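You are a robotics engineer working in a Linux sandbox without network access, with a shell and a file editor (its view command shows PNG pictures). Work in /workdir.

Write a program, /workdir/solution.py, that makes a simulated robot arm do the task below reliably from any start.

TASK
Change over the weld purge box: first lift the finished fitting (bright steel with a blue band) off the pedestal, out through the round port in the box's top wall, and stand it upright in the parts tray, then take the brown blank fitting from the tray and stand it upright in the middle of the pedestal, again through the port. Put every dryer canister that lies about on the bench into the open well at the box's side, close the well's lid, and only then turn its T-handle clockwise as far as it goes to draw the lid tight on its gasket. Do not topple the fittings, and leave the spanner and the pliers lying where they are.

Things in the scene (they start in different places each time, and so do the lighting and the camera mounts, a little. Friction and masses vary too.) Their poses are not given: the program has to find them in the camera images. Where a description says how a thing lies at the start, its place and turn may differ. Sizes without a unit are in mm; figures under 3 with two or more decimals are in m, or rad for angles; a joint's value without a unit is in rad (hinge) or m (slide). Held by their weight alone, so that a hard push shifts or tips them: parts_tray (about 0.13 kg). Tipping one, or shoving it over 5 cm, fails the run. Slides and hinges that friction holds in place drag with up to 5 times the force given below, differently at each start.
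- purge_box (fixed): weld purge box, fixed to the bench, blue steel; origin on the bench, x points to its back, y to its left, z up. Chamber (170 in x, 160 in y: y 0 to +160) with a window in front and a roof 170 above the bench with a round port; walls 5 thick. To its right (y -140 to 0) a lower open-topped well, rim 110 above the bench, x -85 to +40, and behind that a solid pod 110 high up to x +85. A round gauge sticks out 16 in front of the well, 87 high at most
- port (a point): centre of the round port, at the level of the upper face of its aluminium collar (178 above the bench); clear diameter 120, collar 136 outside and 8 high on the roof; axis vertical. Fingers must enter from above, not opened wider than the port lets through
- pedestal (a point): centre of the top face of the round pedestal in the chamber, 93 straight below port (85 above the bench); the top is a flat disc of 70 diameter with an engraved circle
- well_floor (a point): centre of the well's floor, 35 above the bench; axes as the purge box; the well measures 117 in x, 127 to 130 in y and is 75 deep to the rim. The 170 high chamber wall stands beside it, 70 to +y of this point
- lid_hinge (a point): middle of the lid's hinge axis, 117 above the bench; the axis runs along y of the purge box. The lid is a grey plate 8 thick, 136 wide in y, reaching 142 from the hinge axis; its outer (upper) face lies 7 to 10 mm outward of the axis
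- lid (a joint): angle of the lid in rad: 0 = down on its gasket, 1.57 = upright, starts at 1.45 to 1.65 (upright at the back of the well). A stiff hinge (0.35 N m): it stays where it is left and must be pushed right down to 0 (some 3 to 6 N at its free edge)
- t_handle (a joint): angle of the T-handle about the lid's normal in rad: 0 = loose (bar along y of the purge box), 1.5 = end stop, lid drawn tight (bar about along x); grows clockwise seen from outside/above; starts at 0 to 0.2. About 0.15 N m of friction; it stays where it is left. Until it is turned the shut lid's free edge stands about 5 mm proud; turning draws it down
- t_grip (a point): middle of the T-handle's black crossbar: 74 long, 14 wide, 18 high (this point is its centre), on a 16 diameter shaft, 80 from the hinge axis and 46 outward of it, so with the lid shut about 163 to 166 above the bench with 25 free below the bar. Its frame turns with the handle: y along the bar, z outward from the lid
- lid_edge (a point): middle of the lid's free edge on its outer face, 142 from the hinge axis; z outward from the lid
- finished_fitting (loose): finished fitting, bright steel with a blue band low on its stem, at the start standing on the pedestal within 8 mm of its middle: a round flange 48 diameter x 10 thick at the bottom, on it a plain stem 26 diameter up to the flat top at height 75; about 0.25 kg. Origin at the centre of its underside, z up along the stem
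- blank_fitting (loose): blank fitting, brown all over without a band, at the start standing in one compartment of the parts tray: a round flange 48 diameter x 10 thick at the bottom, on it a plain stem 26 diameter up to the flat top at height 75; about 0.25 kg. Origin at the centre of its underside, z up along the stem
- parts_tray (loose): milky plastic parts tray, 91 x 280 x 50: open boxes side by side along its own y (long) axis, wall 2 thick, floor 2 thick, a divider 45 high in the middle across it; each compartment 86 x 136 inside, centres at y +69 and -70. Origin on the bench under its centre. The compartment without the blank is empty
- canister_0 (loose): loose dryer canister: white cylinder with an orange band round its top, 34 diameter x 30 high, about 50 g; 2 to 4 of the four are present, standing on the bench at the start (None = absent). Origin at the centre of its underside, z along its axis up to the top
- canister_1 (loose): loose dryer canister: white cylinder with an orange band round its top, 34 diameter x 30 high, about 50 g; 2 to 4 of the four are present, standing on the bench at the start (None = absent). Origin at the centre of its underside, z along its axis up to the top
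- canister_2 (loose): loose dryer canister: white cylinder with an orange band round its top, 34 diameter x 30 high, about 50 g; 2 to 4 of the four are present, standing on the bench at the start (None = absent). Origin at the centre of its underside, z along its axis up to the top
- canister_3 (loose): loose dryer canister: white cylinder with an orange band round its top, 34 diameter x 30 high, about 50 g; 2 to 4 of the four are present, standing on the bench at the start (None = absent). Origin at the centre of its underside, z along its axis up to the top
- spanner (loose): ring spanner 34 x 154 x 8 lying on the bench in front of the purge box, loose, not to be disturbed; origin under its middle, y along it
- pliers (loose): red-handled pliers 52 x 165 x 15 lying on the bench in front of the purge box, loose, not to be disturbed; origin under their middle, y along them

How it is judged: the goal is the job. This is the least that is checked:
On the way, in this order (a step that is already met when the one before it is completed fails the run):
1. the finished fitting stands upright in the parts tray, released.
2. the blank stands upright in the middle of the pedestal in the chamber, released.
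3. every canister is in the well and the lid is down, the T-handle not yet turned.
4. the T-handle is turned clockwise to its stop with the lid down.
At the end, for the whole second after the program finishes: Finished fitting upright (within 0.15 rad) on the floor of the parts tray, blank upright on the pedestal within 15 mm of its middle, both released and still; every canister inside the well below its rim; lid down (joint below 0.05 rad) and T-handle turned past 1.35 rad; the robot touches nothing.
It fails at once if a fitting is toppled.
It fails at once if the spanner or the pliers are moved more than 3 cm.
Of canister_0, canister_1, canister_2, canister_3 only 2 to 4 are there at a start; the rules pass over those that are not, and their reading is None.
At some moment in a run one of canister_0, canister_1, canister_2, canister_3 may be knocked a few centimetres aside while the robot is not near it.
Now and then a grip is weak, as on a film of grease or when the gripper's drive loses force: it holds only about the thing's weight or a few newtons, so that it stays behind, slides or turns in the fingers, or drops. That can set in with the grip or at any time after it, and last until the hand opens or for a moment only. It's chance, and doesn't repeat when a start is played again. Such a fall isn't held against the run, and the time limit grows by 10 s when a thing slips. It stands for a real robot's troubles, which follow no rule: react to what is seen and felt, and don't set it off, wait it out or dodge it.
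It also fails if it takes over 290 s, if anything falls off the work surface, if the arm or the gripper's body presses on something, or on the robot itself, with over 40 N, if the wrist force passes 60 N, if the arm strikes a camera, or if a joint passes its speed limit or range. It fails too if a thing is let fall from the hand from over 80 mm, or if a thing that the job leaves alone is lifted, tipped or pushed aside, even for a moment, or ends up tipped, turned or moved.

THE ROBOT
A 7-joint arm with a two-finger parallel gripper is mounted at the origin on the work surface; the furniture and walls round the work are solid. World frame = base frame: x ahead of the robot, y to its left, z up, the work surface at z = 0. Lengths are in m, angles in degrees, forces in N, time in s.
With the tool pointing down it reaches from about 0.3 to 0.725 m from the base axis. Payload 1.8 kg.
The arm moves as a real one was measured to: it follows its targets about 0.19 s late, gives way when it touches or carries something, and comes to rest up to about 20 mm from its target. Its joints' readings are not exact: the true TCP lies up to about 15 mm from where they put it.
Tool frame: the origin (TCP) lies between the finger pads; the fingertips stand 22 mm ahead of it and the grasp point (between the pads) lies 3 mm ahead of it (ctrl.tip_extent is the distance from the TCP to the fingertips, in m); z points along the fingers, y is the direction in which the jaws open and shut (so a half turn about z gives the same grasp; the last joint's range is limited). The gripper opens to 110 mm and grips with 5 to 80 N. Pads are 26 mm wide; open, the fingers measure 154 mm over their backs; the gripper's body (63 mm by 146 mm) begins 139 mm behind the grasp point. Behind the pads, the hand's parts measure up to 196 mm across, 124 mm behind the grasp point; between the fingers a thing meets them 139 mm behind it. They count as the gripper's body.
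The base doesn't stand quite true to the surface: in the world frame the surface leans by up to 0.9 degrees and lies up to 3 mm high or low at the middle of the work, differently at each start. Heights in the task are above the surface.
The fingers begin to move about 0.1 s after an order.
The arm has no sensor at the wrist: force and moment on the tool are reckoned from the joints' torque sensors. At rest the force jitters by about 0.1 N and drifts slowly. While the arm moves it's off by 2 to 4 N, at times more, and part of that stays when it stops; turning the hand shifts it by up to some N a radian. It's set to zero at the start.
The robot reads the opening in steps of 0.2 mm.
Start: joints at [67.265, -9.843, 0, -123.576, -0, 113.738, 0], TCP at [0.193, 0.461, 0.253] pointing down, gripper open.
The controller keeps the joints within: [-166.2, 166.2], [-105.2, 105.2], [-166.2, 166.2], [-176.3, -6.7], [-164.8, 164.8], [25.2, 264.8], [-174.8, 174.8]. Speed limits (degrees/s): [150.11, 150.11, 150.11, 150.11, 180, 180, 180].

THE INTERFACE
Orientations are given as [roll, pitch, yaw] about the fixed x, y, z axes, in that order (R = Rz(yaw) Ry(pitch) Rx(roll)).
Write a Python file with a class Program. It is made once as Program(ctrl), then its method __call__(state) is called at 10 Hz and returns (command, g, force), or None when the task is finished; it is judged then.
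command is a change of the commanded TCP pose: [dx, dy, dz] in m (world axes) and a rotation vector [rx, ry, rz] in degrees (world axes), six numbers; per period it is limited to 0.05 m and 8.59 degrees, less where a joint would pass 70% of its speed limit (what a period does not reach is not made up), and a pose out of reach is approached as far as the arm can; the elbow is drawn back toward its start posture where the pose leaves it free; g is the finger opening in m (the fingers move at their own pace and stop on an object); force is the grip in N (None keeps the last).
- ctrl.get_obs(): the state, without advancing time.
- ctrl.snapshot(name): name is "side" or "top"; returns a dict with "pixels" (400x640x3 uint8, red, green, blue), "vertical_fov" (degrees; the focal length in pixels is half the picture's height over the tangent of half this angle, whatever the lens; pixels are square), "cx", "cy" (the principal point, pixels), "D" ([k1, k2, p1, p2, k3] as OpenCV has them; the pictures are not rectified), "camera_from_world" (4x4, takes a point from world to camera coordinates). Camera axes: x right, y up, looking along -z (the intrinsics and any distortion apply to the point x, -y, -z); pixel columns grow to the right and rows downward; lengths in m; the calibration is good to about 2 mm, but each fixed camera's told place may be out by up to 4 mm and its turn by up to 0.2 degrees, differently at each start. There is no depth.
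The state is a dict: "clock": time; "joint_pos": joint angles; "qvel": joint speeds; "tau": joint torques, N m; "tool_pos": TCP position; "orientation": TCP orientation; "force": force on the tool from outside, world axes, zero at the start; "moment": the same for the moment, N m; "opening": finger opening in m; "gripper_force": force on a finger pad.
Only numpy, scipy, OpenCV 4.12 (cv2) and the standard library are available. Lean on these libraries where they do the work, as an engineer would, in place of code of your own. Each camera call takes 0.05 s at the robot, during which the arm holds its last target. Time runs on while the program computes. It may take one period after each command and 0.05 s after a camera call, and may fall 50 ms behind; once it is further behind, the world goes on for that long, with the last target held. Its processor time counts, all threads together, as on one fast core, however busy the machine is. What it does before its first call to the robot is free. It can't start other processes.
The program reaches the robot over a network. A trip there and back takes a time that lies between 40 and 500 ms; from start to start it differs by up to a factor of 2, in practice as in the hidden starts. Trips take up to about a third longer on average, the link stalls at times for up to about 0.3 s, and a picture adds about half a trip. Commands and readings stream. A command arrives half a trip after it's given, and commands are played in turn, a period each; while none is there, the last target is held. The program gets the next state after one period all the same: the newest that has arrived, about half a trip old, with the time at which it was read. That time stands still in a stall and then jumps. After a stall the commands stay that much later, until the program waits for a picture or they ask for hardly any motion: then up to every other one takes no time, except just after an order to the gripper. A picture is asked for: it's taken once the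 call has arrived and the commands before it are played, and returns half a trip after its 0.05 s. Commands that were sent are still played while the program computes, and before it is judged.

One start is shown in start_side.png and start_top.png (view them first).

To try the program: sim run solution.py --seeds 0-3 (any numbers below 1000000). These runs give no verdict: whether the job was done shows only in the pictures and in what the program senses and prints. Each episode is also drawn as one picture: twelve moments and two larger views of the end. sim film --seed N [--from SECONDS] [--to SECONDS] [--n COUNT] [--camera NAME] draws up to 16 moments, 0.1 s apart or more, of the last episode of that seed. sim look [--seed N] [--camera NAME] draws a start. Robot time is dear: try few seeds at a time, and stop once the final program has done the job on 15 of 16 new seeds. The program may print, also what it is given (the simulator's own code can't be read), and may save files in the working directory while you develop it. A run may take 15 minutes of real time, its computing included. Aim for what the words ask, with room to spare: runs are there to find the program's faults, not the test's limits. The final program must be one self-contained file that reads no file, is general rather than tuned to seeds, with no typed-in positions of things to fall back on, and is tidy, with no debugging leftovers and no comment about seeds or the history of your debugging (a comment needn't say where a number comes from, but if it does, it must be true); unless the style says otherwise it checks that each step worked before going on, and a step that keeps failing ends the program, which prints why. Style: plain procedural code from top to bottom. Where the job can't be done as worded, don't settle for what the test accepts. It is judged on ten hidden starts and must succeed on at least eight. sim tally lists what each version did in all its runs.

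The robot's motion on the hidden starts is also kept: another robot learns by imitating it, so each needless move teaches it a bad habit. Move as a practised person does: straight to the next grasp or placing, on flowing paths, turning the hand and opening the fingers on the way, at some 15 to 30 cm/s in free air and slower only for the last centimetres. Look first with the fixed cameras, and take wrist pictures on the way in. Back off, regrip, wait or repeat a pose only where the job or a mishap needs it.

View /workdir/start_side.png

View /workdir/start_top.png

```bash
cd /workdir; ls -la; sim --help; sim run --help; sim look --help; sim film --help; nproc; python3 -c "import cv2,scipy,numpy;print(cv2.__version__,scipy.__version__,numpy.__version__)"; python3 -c "import matplotlib"
```

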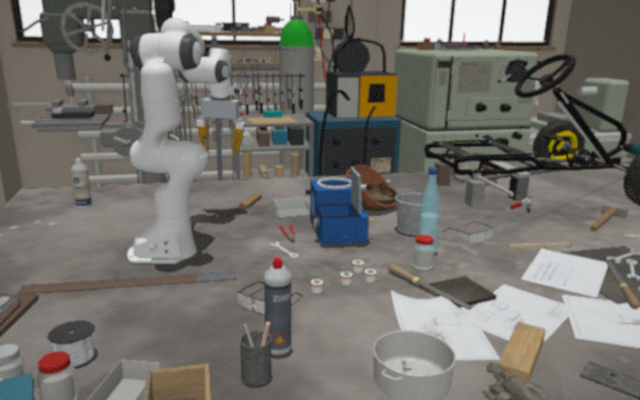

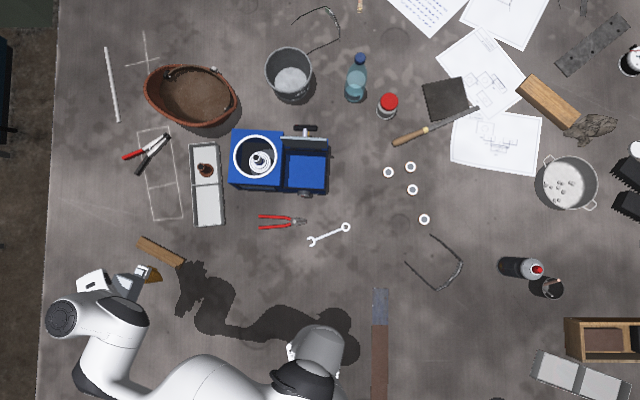

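```text
total 784
drwxr-xr-x  3 agent agent   4096 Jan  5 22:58 .
drwxr-xr-x 23 root  root    4096 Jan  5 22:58 ..
drwxr-xr-x  2 agent agent   4096 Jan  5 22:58 pics
-rw-r--r--  1 agent agent 404597 Jan  1  1970 start_side.png
-rw-r--r--  1 agent agent 383997 Jan  1  1970 start_top.png
usage: sim [-h] {run,look,film,tally} ...

positional arguments:
  {run,look,film,tally}

options:
  -h, --help            show this help message and exit
usage: sim run [-h] [--seeds SEEDS] [--film] program

positional arguments:
  program

options:
  -h, --help     show this help message and exit
  --seeds SEEDS
  --film
usage: sim look [-h] [--seed SEED] [--camera CAMERA]

options:
  -h, --help       show this help message and exit
  --seed SEED
  --camera CAMERA
usage: sim film [-h] [--seed SEED] [--from START] [--to STOP] [--n N]
                [--camera CAMERA]

options:
  -h, --help       show this help message and exit
  --seed SEED
  --from START
  --to STOP
  --n N
  --camera CAMERA
4
4.12.0 1.16.1 2.3.5
Traceback (most recent call last):
  File "<string>", line 1, in <module>
    import matplotlib
ModuleNotFoundError: No module named 'matplotlib'
```

```bash
cd /workdir; mkdir -p data; cat > cap.py <<'E'
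import numpy as np, pickle, os, time
class Program:
    def __init__(s, ctrl):
        s.c=ctrl
    def __call__(s, st):
        d={'st':st}
        for i in range(2):
          for n in ('top','side'):
            d[n+str(i)]=s.c.snapshot(n); print(s.c.get_obs()['clock'])
        k=len([f for f in os.listdir('data') if f.startswith('start')])
        pickle.dump(d,open('data/start_%d.pkl'%int(d['top0']['pixels'].sum()),'wb'))
        print(int(d['top0']['pixels'].sum()),st, s.c.tip_extent, [a for a in dir(s.c) if a[0]!='_'])
        for n in ('top0','side0'): print({k:v for k,v in d[n].items() if k!='pixels'})
        return None
E
time sim run cap.py --seeds 0-1; sim look --seed 2 --camera top; ls -la pics data; sim tally
```

```text
seed 0: ran (1.91 s)
  peaks (forces smoothed over 0.04 s; joint_speed as a share of its limit): {'wrist_N': 0.07, 'joint_speed': 0.0}
  printed:
    0.1167
    0.2667
    0.4417
    0.5833
    89528994 {'clock': 0.0, 'joint_pos': array([ 6.72647686e+01, -9.64611255e+00,  9.25079926e-04, -1.23635836e+02,
           -7.47520979e-06,  1.13756694e+02,  9.04826642e-04]), 'qvel': array([-0.19624204, -0.06278147, -0.15317206, -0.00353339,  0.08888086,
            0.29905941,  0.04310897]), 'tau': array([-1.53295285e-01, -2.79137870e+01, -2.69008110e-01,  2.54915445e+01,
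            7.37831926e-01,  2.71903563e+00,  1.88844812e-02]), 'tool_pos': array([0.19300838, 0.46062554, 0.25095048]), 'orientation': array([179.99983448,   0.23302981,  67.26477818]), 'force': array([0., 0., 0.]), 'moment': array([-0.00407574, -0.00263634, -0.00613056]), 'gripper_force': 0.0, 'opening': 0.11055} 0.022 ['PlanningError', 'get_obs', 'snapshot', 'tip_extent']
    {'vertical_fov': 49.157073205512646, 'cx': 319.775134400743, 'cy': 199.03035463400246, 'D': array([0.01290976, 0.        , 0.        , 0.        , 0.        ]), 'camera_from_world': array([[ 0.00407315, -0.99997222, -0.00624274, -0.02270012],
           [ 0.99291526,  0.00330288,  0.11877865, -0.50174582],
           [-0.11875473, -0.00668231,  0.99290113, -1.42423052],
           [ 0.        ,  0.        ,  0.        ,  1.        ]])}
    {'vertical_fov': 40.11853618977552, 'cx': 314.6852770364751, 'cy': 203.6998545851473, 'D': array([0.04273036, 0.        , 0.        , 0.        , 0.        ]), 'camera_from_world': array([[ 0.97217209, -0.23312753, -0.0230862 , -0.46302998],
           [ 0.09025355,  0.28177472,  0.95522631, -0.19378749],
           [-0.21618445, -0.93072797,  0.29497411, -1.88985689],
           [ 0.        ,  0.        ,  0.        ,  1.        ]])}
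seed 1: ran (1.77 s)
  peaks (forces smoothed over 0.04 s; joint_speed as a share of its limit): {'wrist_N': 0.03, 'joint_speed': 0.0}
  printed:
    0.1
    0.2167
    0.3333
    0.45
    86781884 {'clock': 0.0, 'joint_pos': array([ 6.72653441e+01, -9.64278273e+00, -2.22164444e-04, -1.23635007e+02,
            1.59777566e-04,  1.13758690e+02, -2.43050695e-04]), 'qvel': array([-0.16218316, -0.00278812,  0.2097155 ,  0.16161693,  0.12506331,
            0.13085686,  0.06925613]), 'tau': array([-3.63056103e-01, -2.74706731e+01, -4.93988464e-01,  2.56520324e+01,
            7.84540634e-01,  2.78389230e+00,  1.73678920e-02]), 'tool_pos': array([0.19301672, 0.46063561, 0.25093129]), 'orientation': array([-179.99981582,    0.23353418,   67.26530394]), 'force': array([0., 0., 0.]), 'moment': array([ 0.0060497 , -0.01384143,  0.00409513]), 'gripper_force': 0.0, 'opening': 0.11055} 0.022 ['PlanningError', 'get_obs', 'snapshot', 'tip_extent']
    {'vertical_fov': 49.157073205512646, 'cx': 319.775134400743, 'cy': 199.03035463400246, 'D': array([0.01290976, 0.        , 0.        , 0.        , 0.        ]), 'camera_from_world': array([[-0.01922565, -0.99978922,  0.00720287, -0.03235948],
           [ 0.9964485 , -0.0185697 ,  0.08213128, -0.46923145],
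           [-0.08198022,  0.00875632,  0.99659549, -1.43552772],
           [ 0.        ,  0.        ,  0.        ,  1.        ]])}
    {'vertical_fov': 40.11853618977552, 'cx': 314.6852770364751, 'cy': 203.6998545851473, 'D': array([0.04273036, 0.        , 0.        , 0.        , 0.        ]), 'camera_from_world': array([[ 0.97452849, -0.22317985, -0.02202239, -0.46855484],
           [ 0.09360897,  0.31557269,  0.94427286, -0.16992216],
           [-0.20379301, -0.9222823 ,  0.32842621, -1.89673988],
           [ 0.        ,  0.        ,  0.        ,  1.        ]])}
2 run
picture: /workdir/pics/look_1.png
data:
total 6016
drwxr-xr-x 2 agent agent    4096 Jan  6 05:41 .
drwxr-xr-x 4 agent agent    4096 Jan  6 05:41 ..
-rw-r--r-- 1 agent agent 3074129 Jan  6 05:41 start_86781884.pkl
-rw-r--r-- 1 agent agent 3074129 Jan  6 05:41 start_89528994.pkl

pics:
total 392
drwxr-xr-x 2 agent agent   4096 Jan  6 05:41 .
drwxr-xr-x 4 agent agent   4096 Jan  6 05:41 ..
-rw-r--r-- 1 agent agent 390468 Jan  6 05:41 look_1.png
version 1, cap.py: 2 runs, on seeds 0-1; peak wrist force 0 N, highest fall 0 mm, largest shift of a thing to be left alone 0 mm
The program as it stands hasn't run.

real	0m10.742s
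user	0m0.032s
sys	0m0.013s
```

```bash
cd /workdir; sed -i 's/^        for n in (.top0.,.side0.).*$//; s/,st, s.c.tip.*$/)/; s/; print(s.c.get_obs.*$//' cap.py; sim run cap.py --seeds 2-13 > log0; cat log0 | grep -v peaks; ls pics
```

View /workdir/pics/look_1.png

```text
seed 2: ran (1.9 s)
  printed:
    85541509
seed 3: ran (1.92 s)
  printed:
    89725298
seed 4: ran (1.92 s)
  printed:
    102271405
seed 5: ran (1.77 s)
  printed:
    99318956
seed 6: ran (1.85 s)
  printed:
    98008255
seed 7: ran (1.81 s)
  printed:
    93648917
seed 8: ran (1.93 s)
  printed:
    98270225
seed 9: ran (1.75 s)
  printed:
    93927738
seed 10: ran (1.84 s)
  printed:
    88062476
seed 11: ran (1.77 s)
  printed:
    86215103
seed 12: ran (1.84 s)
  printed:
    92547185
seed 13: ran (1.92 s)
  printed:
    88518097
12 run
look_1.png
```

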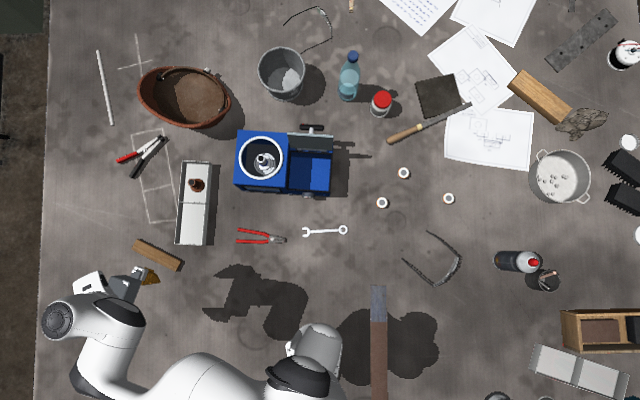

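```bash
cd /workdir; python3 - <<'E'
import os,re
ids=[89528994,86781884]+[int(x) for x in re.findall(r'^\s+(\d{8,9})$',open('log0').read(),re.M)]
for i,k in enumerate(ids): os.rename(f'data/start_{k}.pkl',f'data/s{i}.pkl')
import pickle,cv2,numpy as np
D=[pickle.load(open(f'data/s{i}.pkl','rb')) for i in range(14)]
def mont(n,x0,x1,y0,y1,s,cols,idx):
    t=[cv2.resize(D[i][n]['pixels'][y0:y1,x0:x1,::-1],None,fx=s,fy=s,interpolation=cv2.INTER_CUBIC) for i in idx]
    return np.vstack([np.hstack(t[i:i+cols]) for i in range(0,len(t),cols)])
cv2.imwrite('pics/a.png',mont('top0',150,480,100,270,2,3,range(12)))
cv2.imwrite('pics/b.png',mont('side0',180,440,80,320,2,4,range(8)))
cv2.imwrite('pics/c.png',mont('top0',160,360,110,250,4,2,range(2,6)))
print(np.std(D[0]['top0']['pixels'].astype(float)-D[0]['top1']['pixels']),np.std(D[0]['side0']['pixels'].astype(float)-D[0]['side1']['pixels']))
E
```

View /workdir/pics/a.png

View /workdir/pics/b.png

View /workdir/pics/c.png

```text
1.5543631738755224 3.0314663467008742
```

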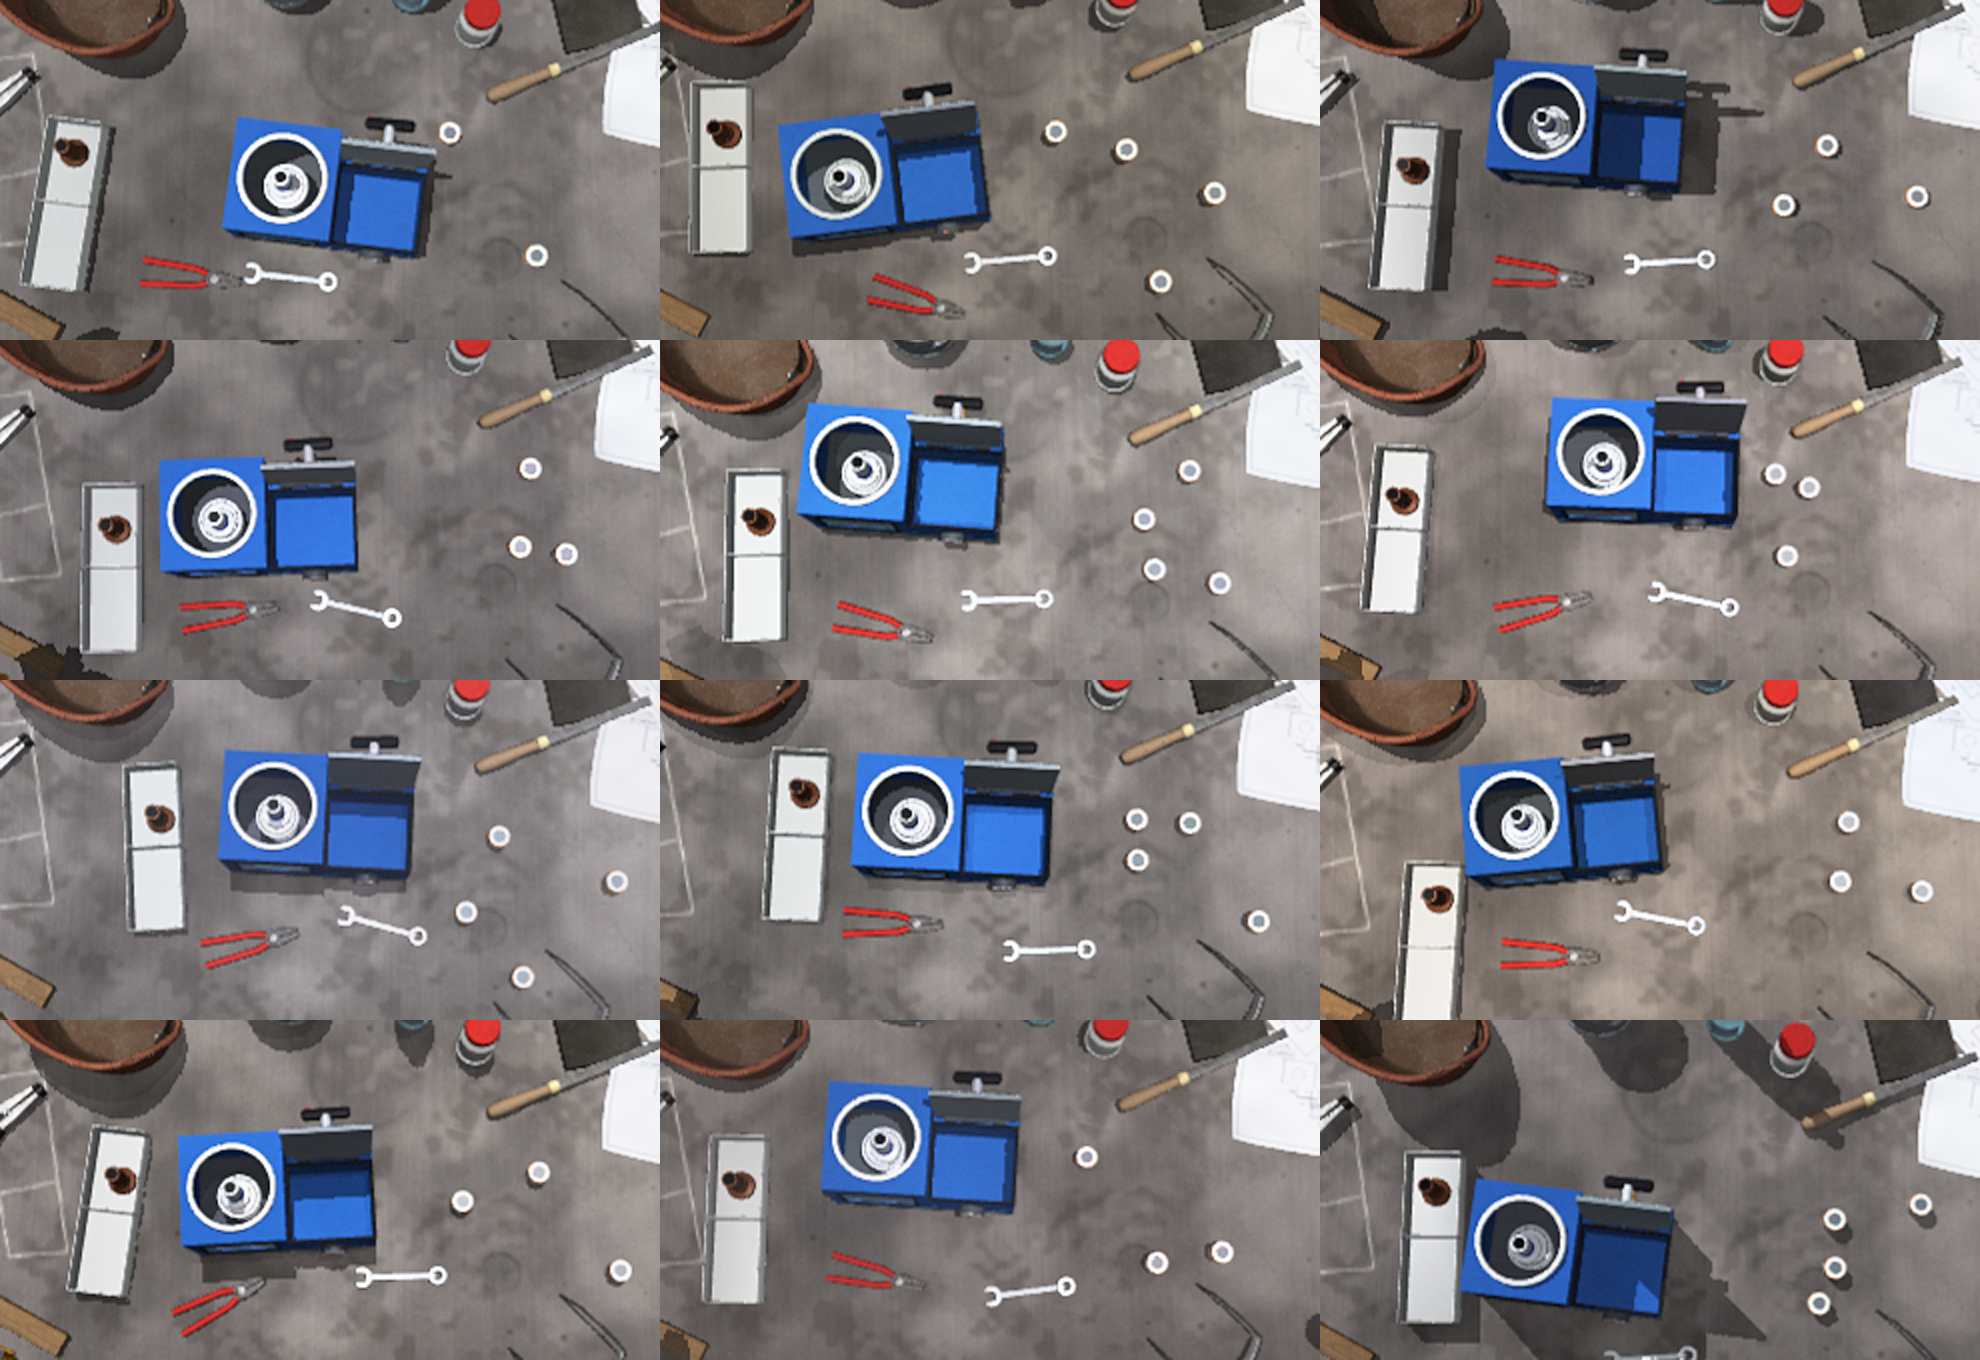

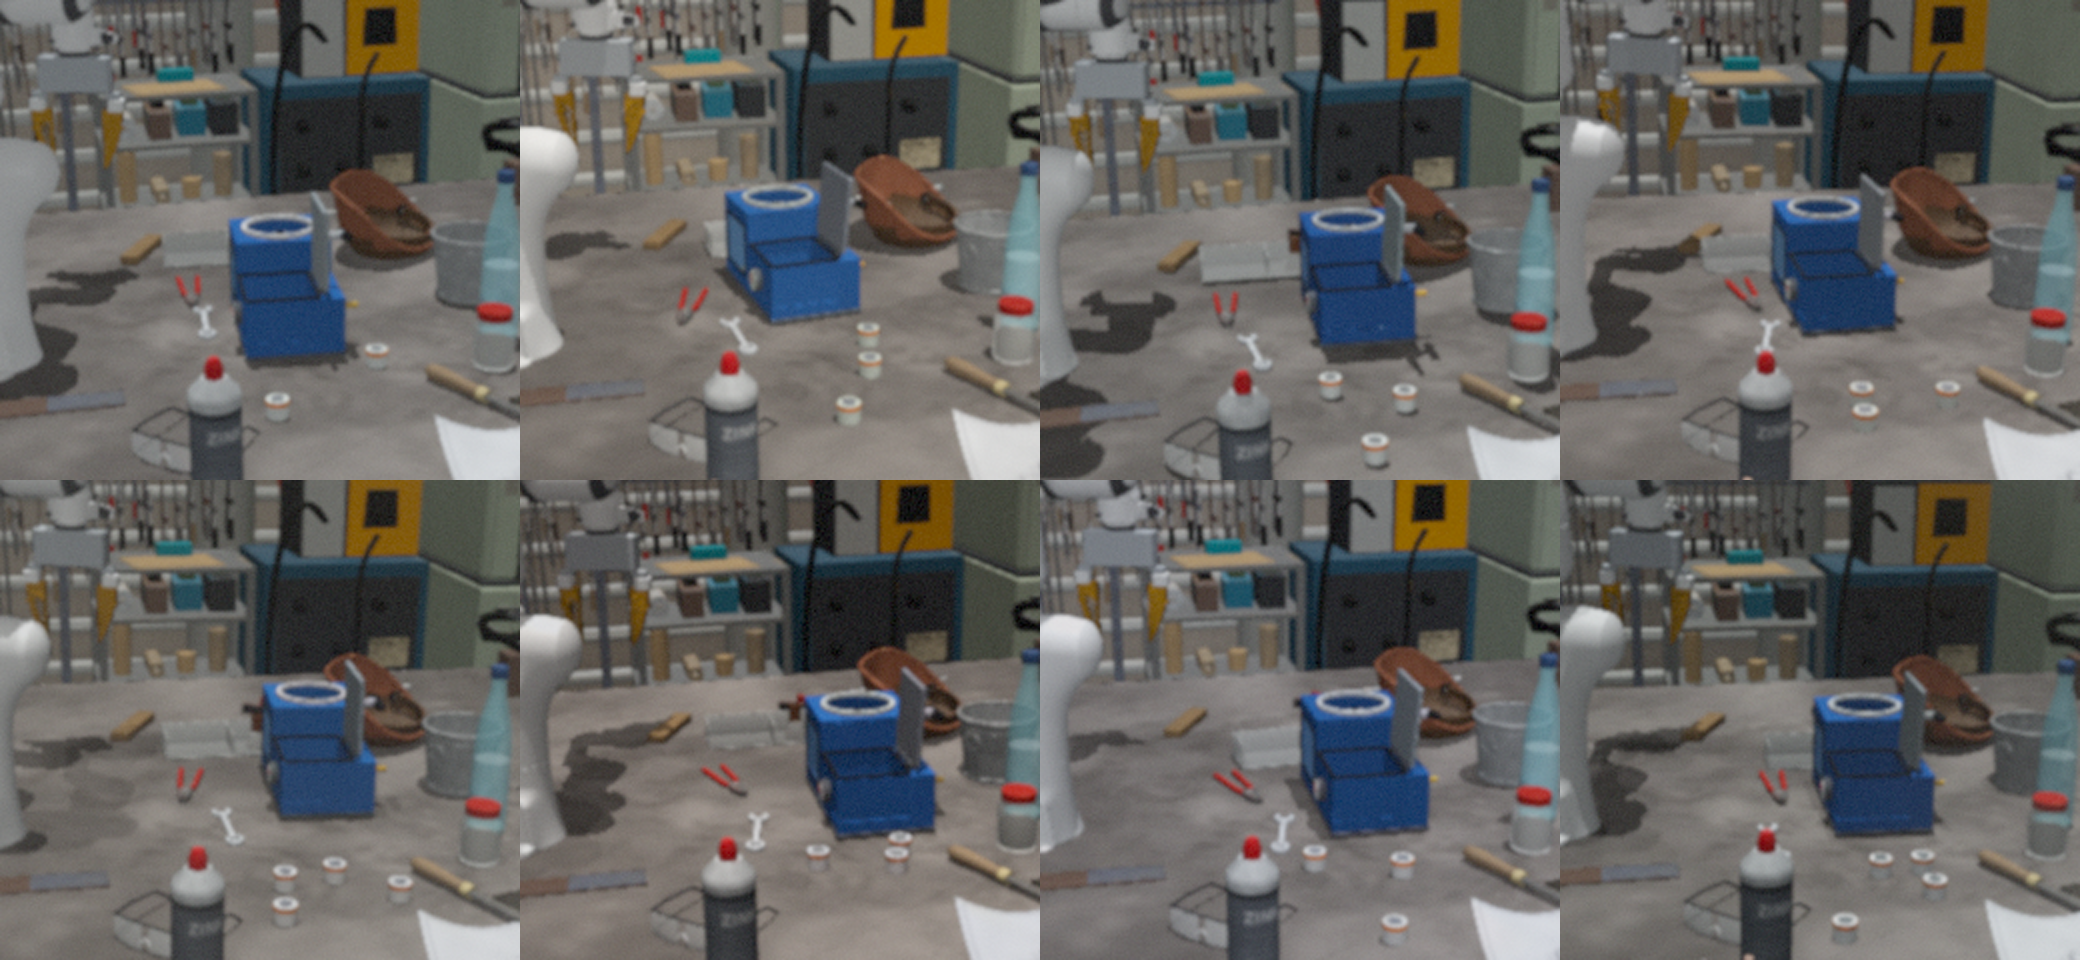

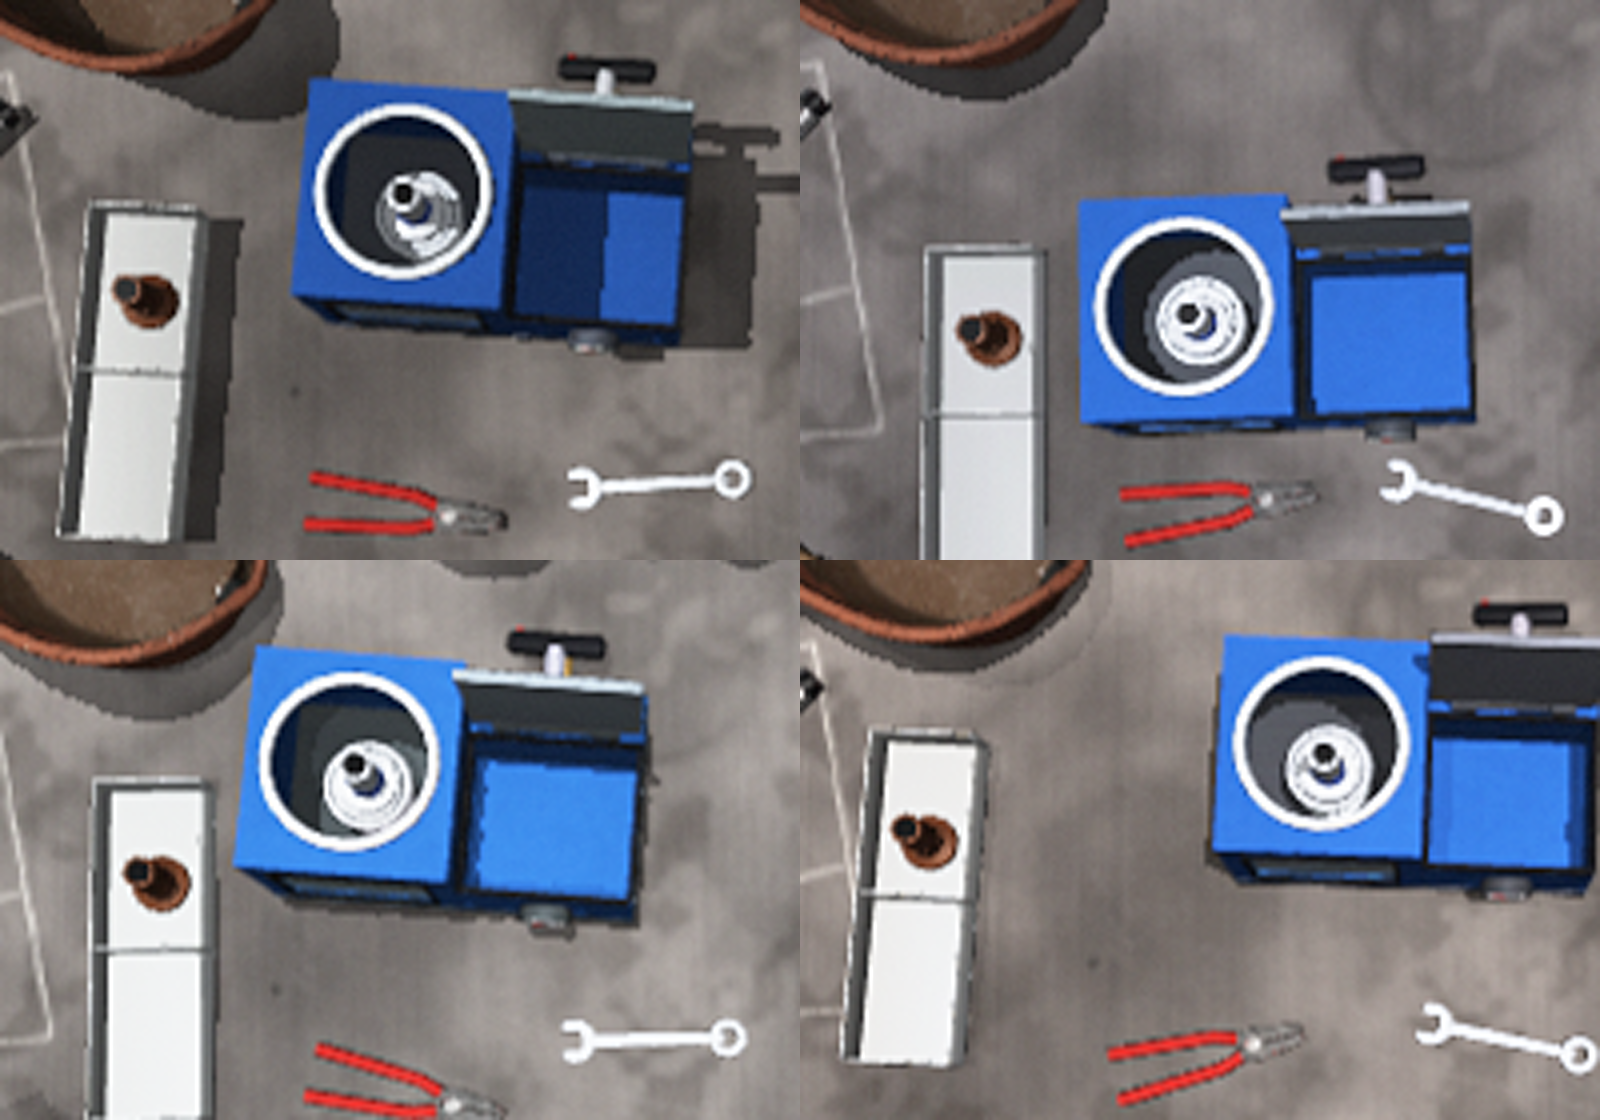

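```bash
cd /workdir; cat > ex1.py <<'E'
import numpy as np, pickle
from scipy.spatial.transform import Rotation as Rot
def down(yaw,tilt=0): return Rot.from_euler('y',-tilt,degrees=True)*Rot.from_euler('xyz',[180,0,yaw],degrees=True)
class Program:
    def __init__(s, ctrl):
        s.c=ctrl; s.gen=s.run(); s.log=[]; s.shots=[]
    def __call__(s, st):
        s.st=st
        return next(s.gen,None)
    def step(s,p,R):
        c=np.r_[p-s.p,(R*s.R.inv()).as_rotvec(degrees=True)]; s.p=p;s.R=R
        s.log.append((s.st,p,R.as_quat(),s.g))
        yield c,s.g,20
    def move(s,p,R,T,hold=12):
        p0,R0=s.p,s.R; rv=(R*R0.inv()).as_rotvec(); n=int(T*10)
        for i in range(1,n+1):
            u=i/n;u=u*u*(3-2*u)
            yield from s.step(p0+(np.array(p)-p0)*u,Rot.from_rotvec(rv*u)*R0)
        for i in range(hold): yield from s.step(s.p,s.R)
        s.shot()
    def shot(s):
        s.shots.append(dict(top=s.c.snapshot('top'),side=s.c.snapshot('side'),st=s.c.get_obs()))
    def run(s):
        s.p=np.array([.193,.461,.253]); s.R=down(67.265); s.g=.11
        s.shot()
        yield from s.move([.54,.13,.24],down(0),2.5)
        s.g=.05
        yield from s.move([.54,.13,.22],down(0),.5)
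        yield from s.move([.54,.13,.22],down(90),1.5)
        s.g=.11
        yield from s.move([.54,.13,.24],down(90),.5)
        yield from s.move([.42,.30,.15],down(90),1.5)
        yield from s.move([.42,.20,.32],down(45),1.5,3)
        yield from s.move([.45,-.30,.32],down(0),2.5)
        yield from s.move([.48,-.33,.09],down(0),1.5)
        yield from s.move([.48,-.33,.09],down(-90),1.5)
        yield from s.move([.45,-.2,.35],down(0),1.5,0)
        yield from s.move([.62,-.1,.8],down(0,90),3)
        s.g=0
        yield from s.move([.62,-.1,.8],down(0,90),.5)
        s.g=.05
        yield from s.move([.62,-.1,.8],down(90,90),1.5)
        yield from s.move([.45,-.3,.25],down(80,0),3.5)
        pickle.dump((s.log,s.shots),open('data/ex1_%d.pkl'%(s.shots[0]['top']['pixels'].sum()%1000),'wb'))
E
sim run ex1.py --seeds 2 --film; ls data pics
```

```text
seed 2: ran (44.71 s, 0.05 s of it while the program computed)
  peaks (forces smoothed over 0.04 s; joint_speed as a share of its limit): {'wrist_N': 20.54, 'joint_speed': 0.47}
seed 2 drawn, picture: /workdir/pics/film_15_2.png
1 run
data:
ex1_509.pkl
s0.pkl
s1.pkl
s10.pkl
s11.pkl
s12.pkl
s13.pkl
s2.pkl
s3.pkl
s4.pkl
s5.pkl
s6.pkl
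s7.pkl
s8.pkl
s9.pkl

pics:
a.png
b.png
c.png
film_15_2.png
look_1.png
```

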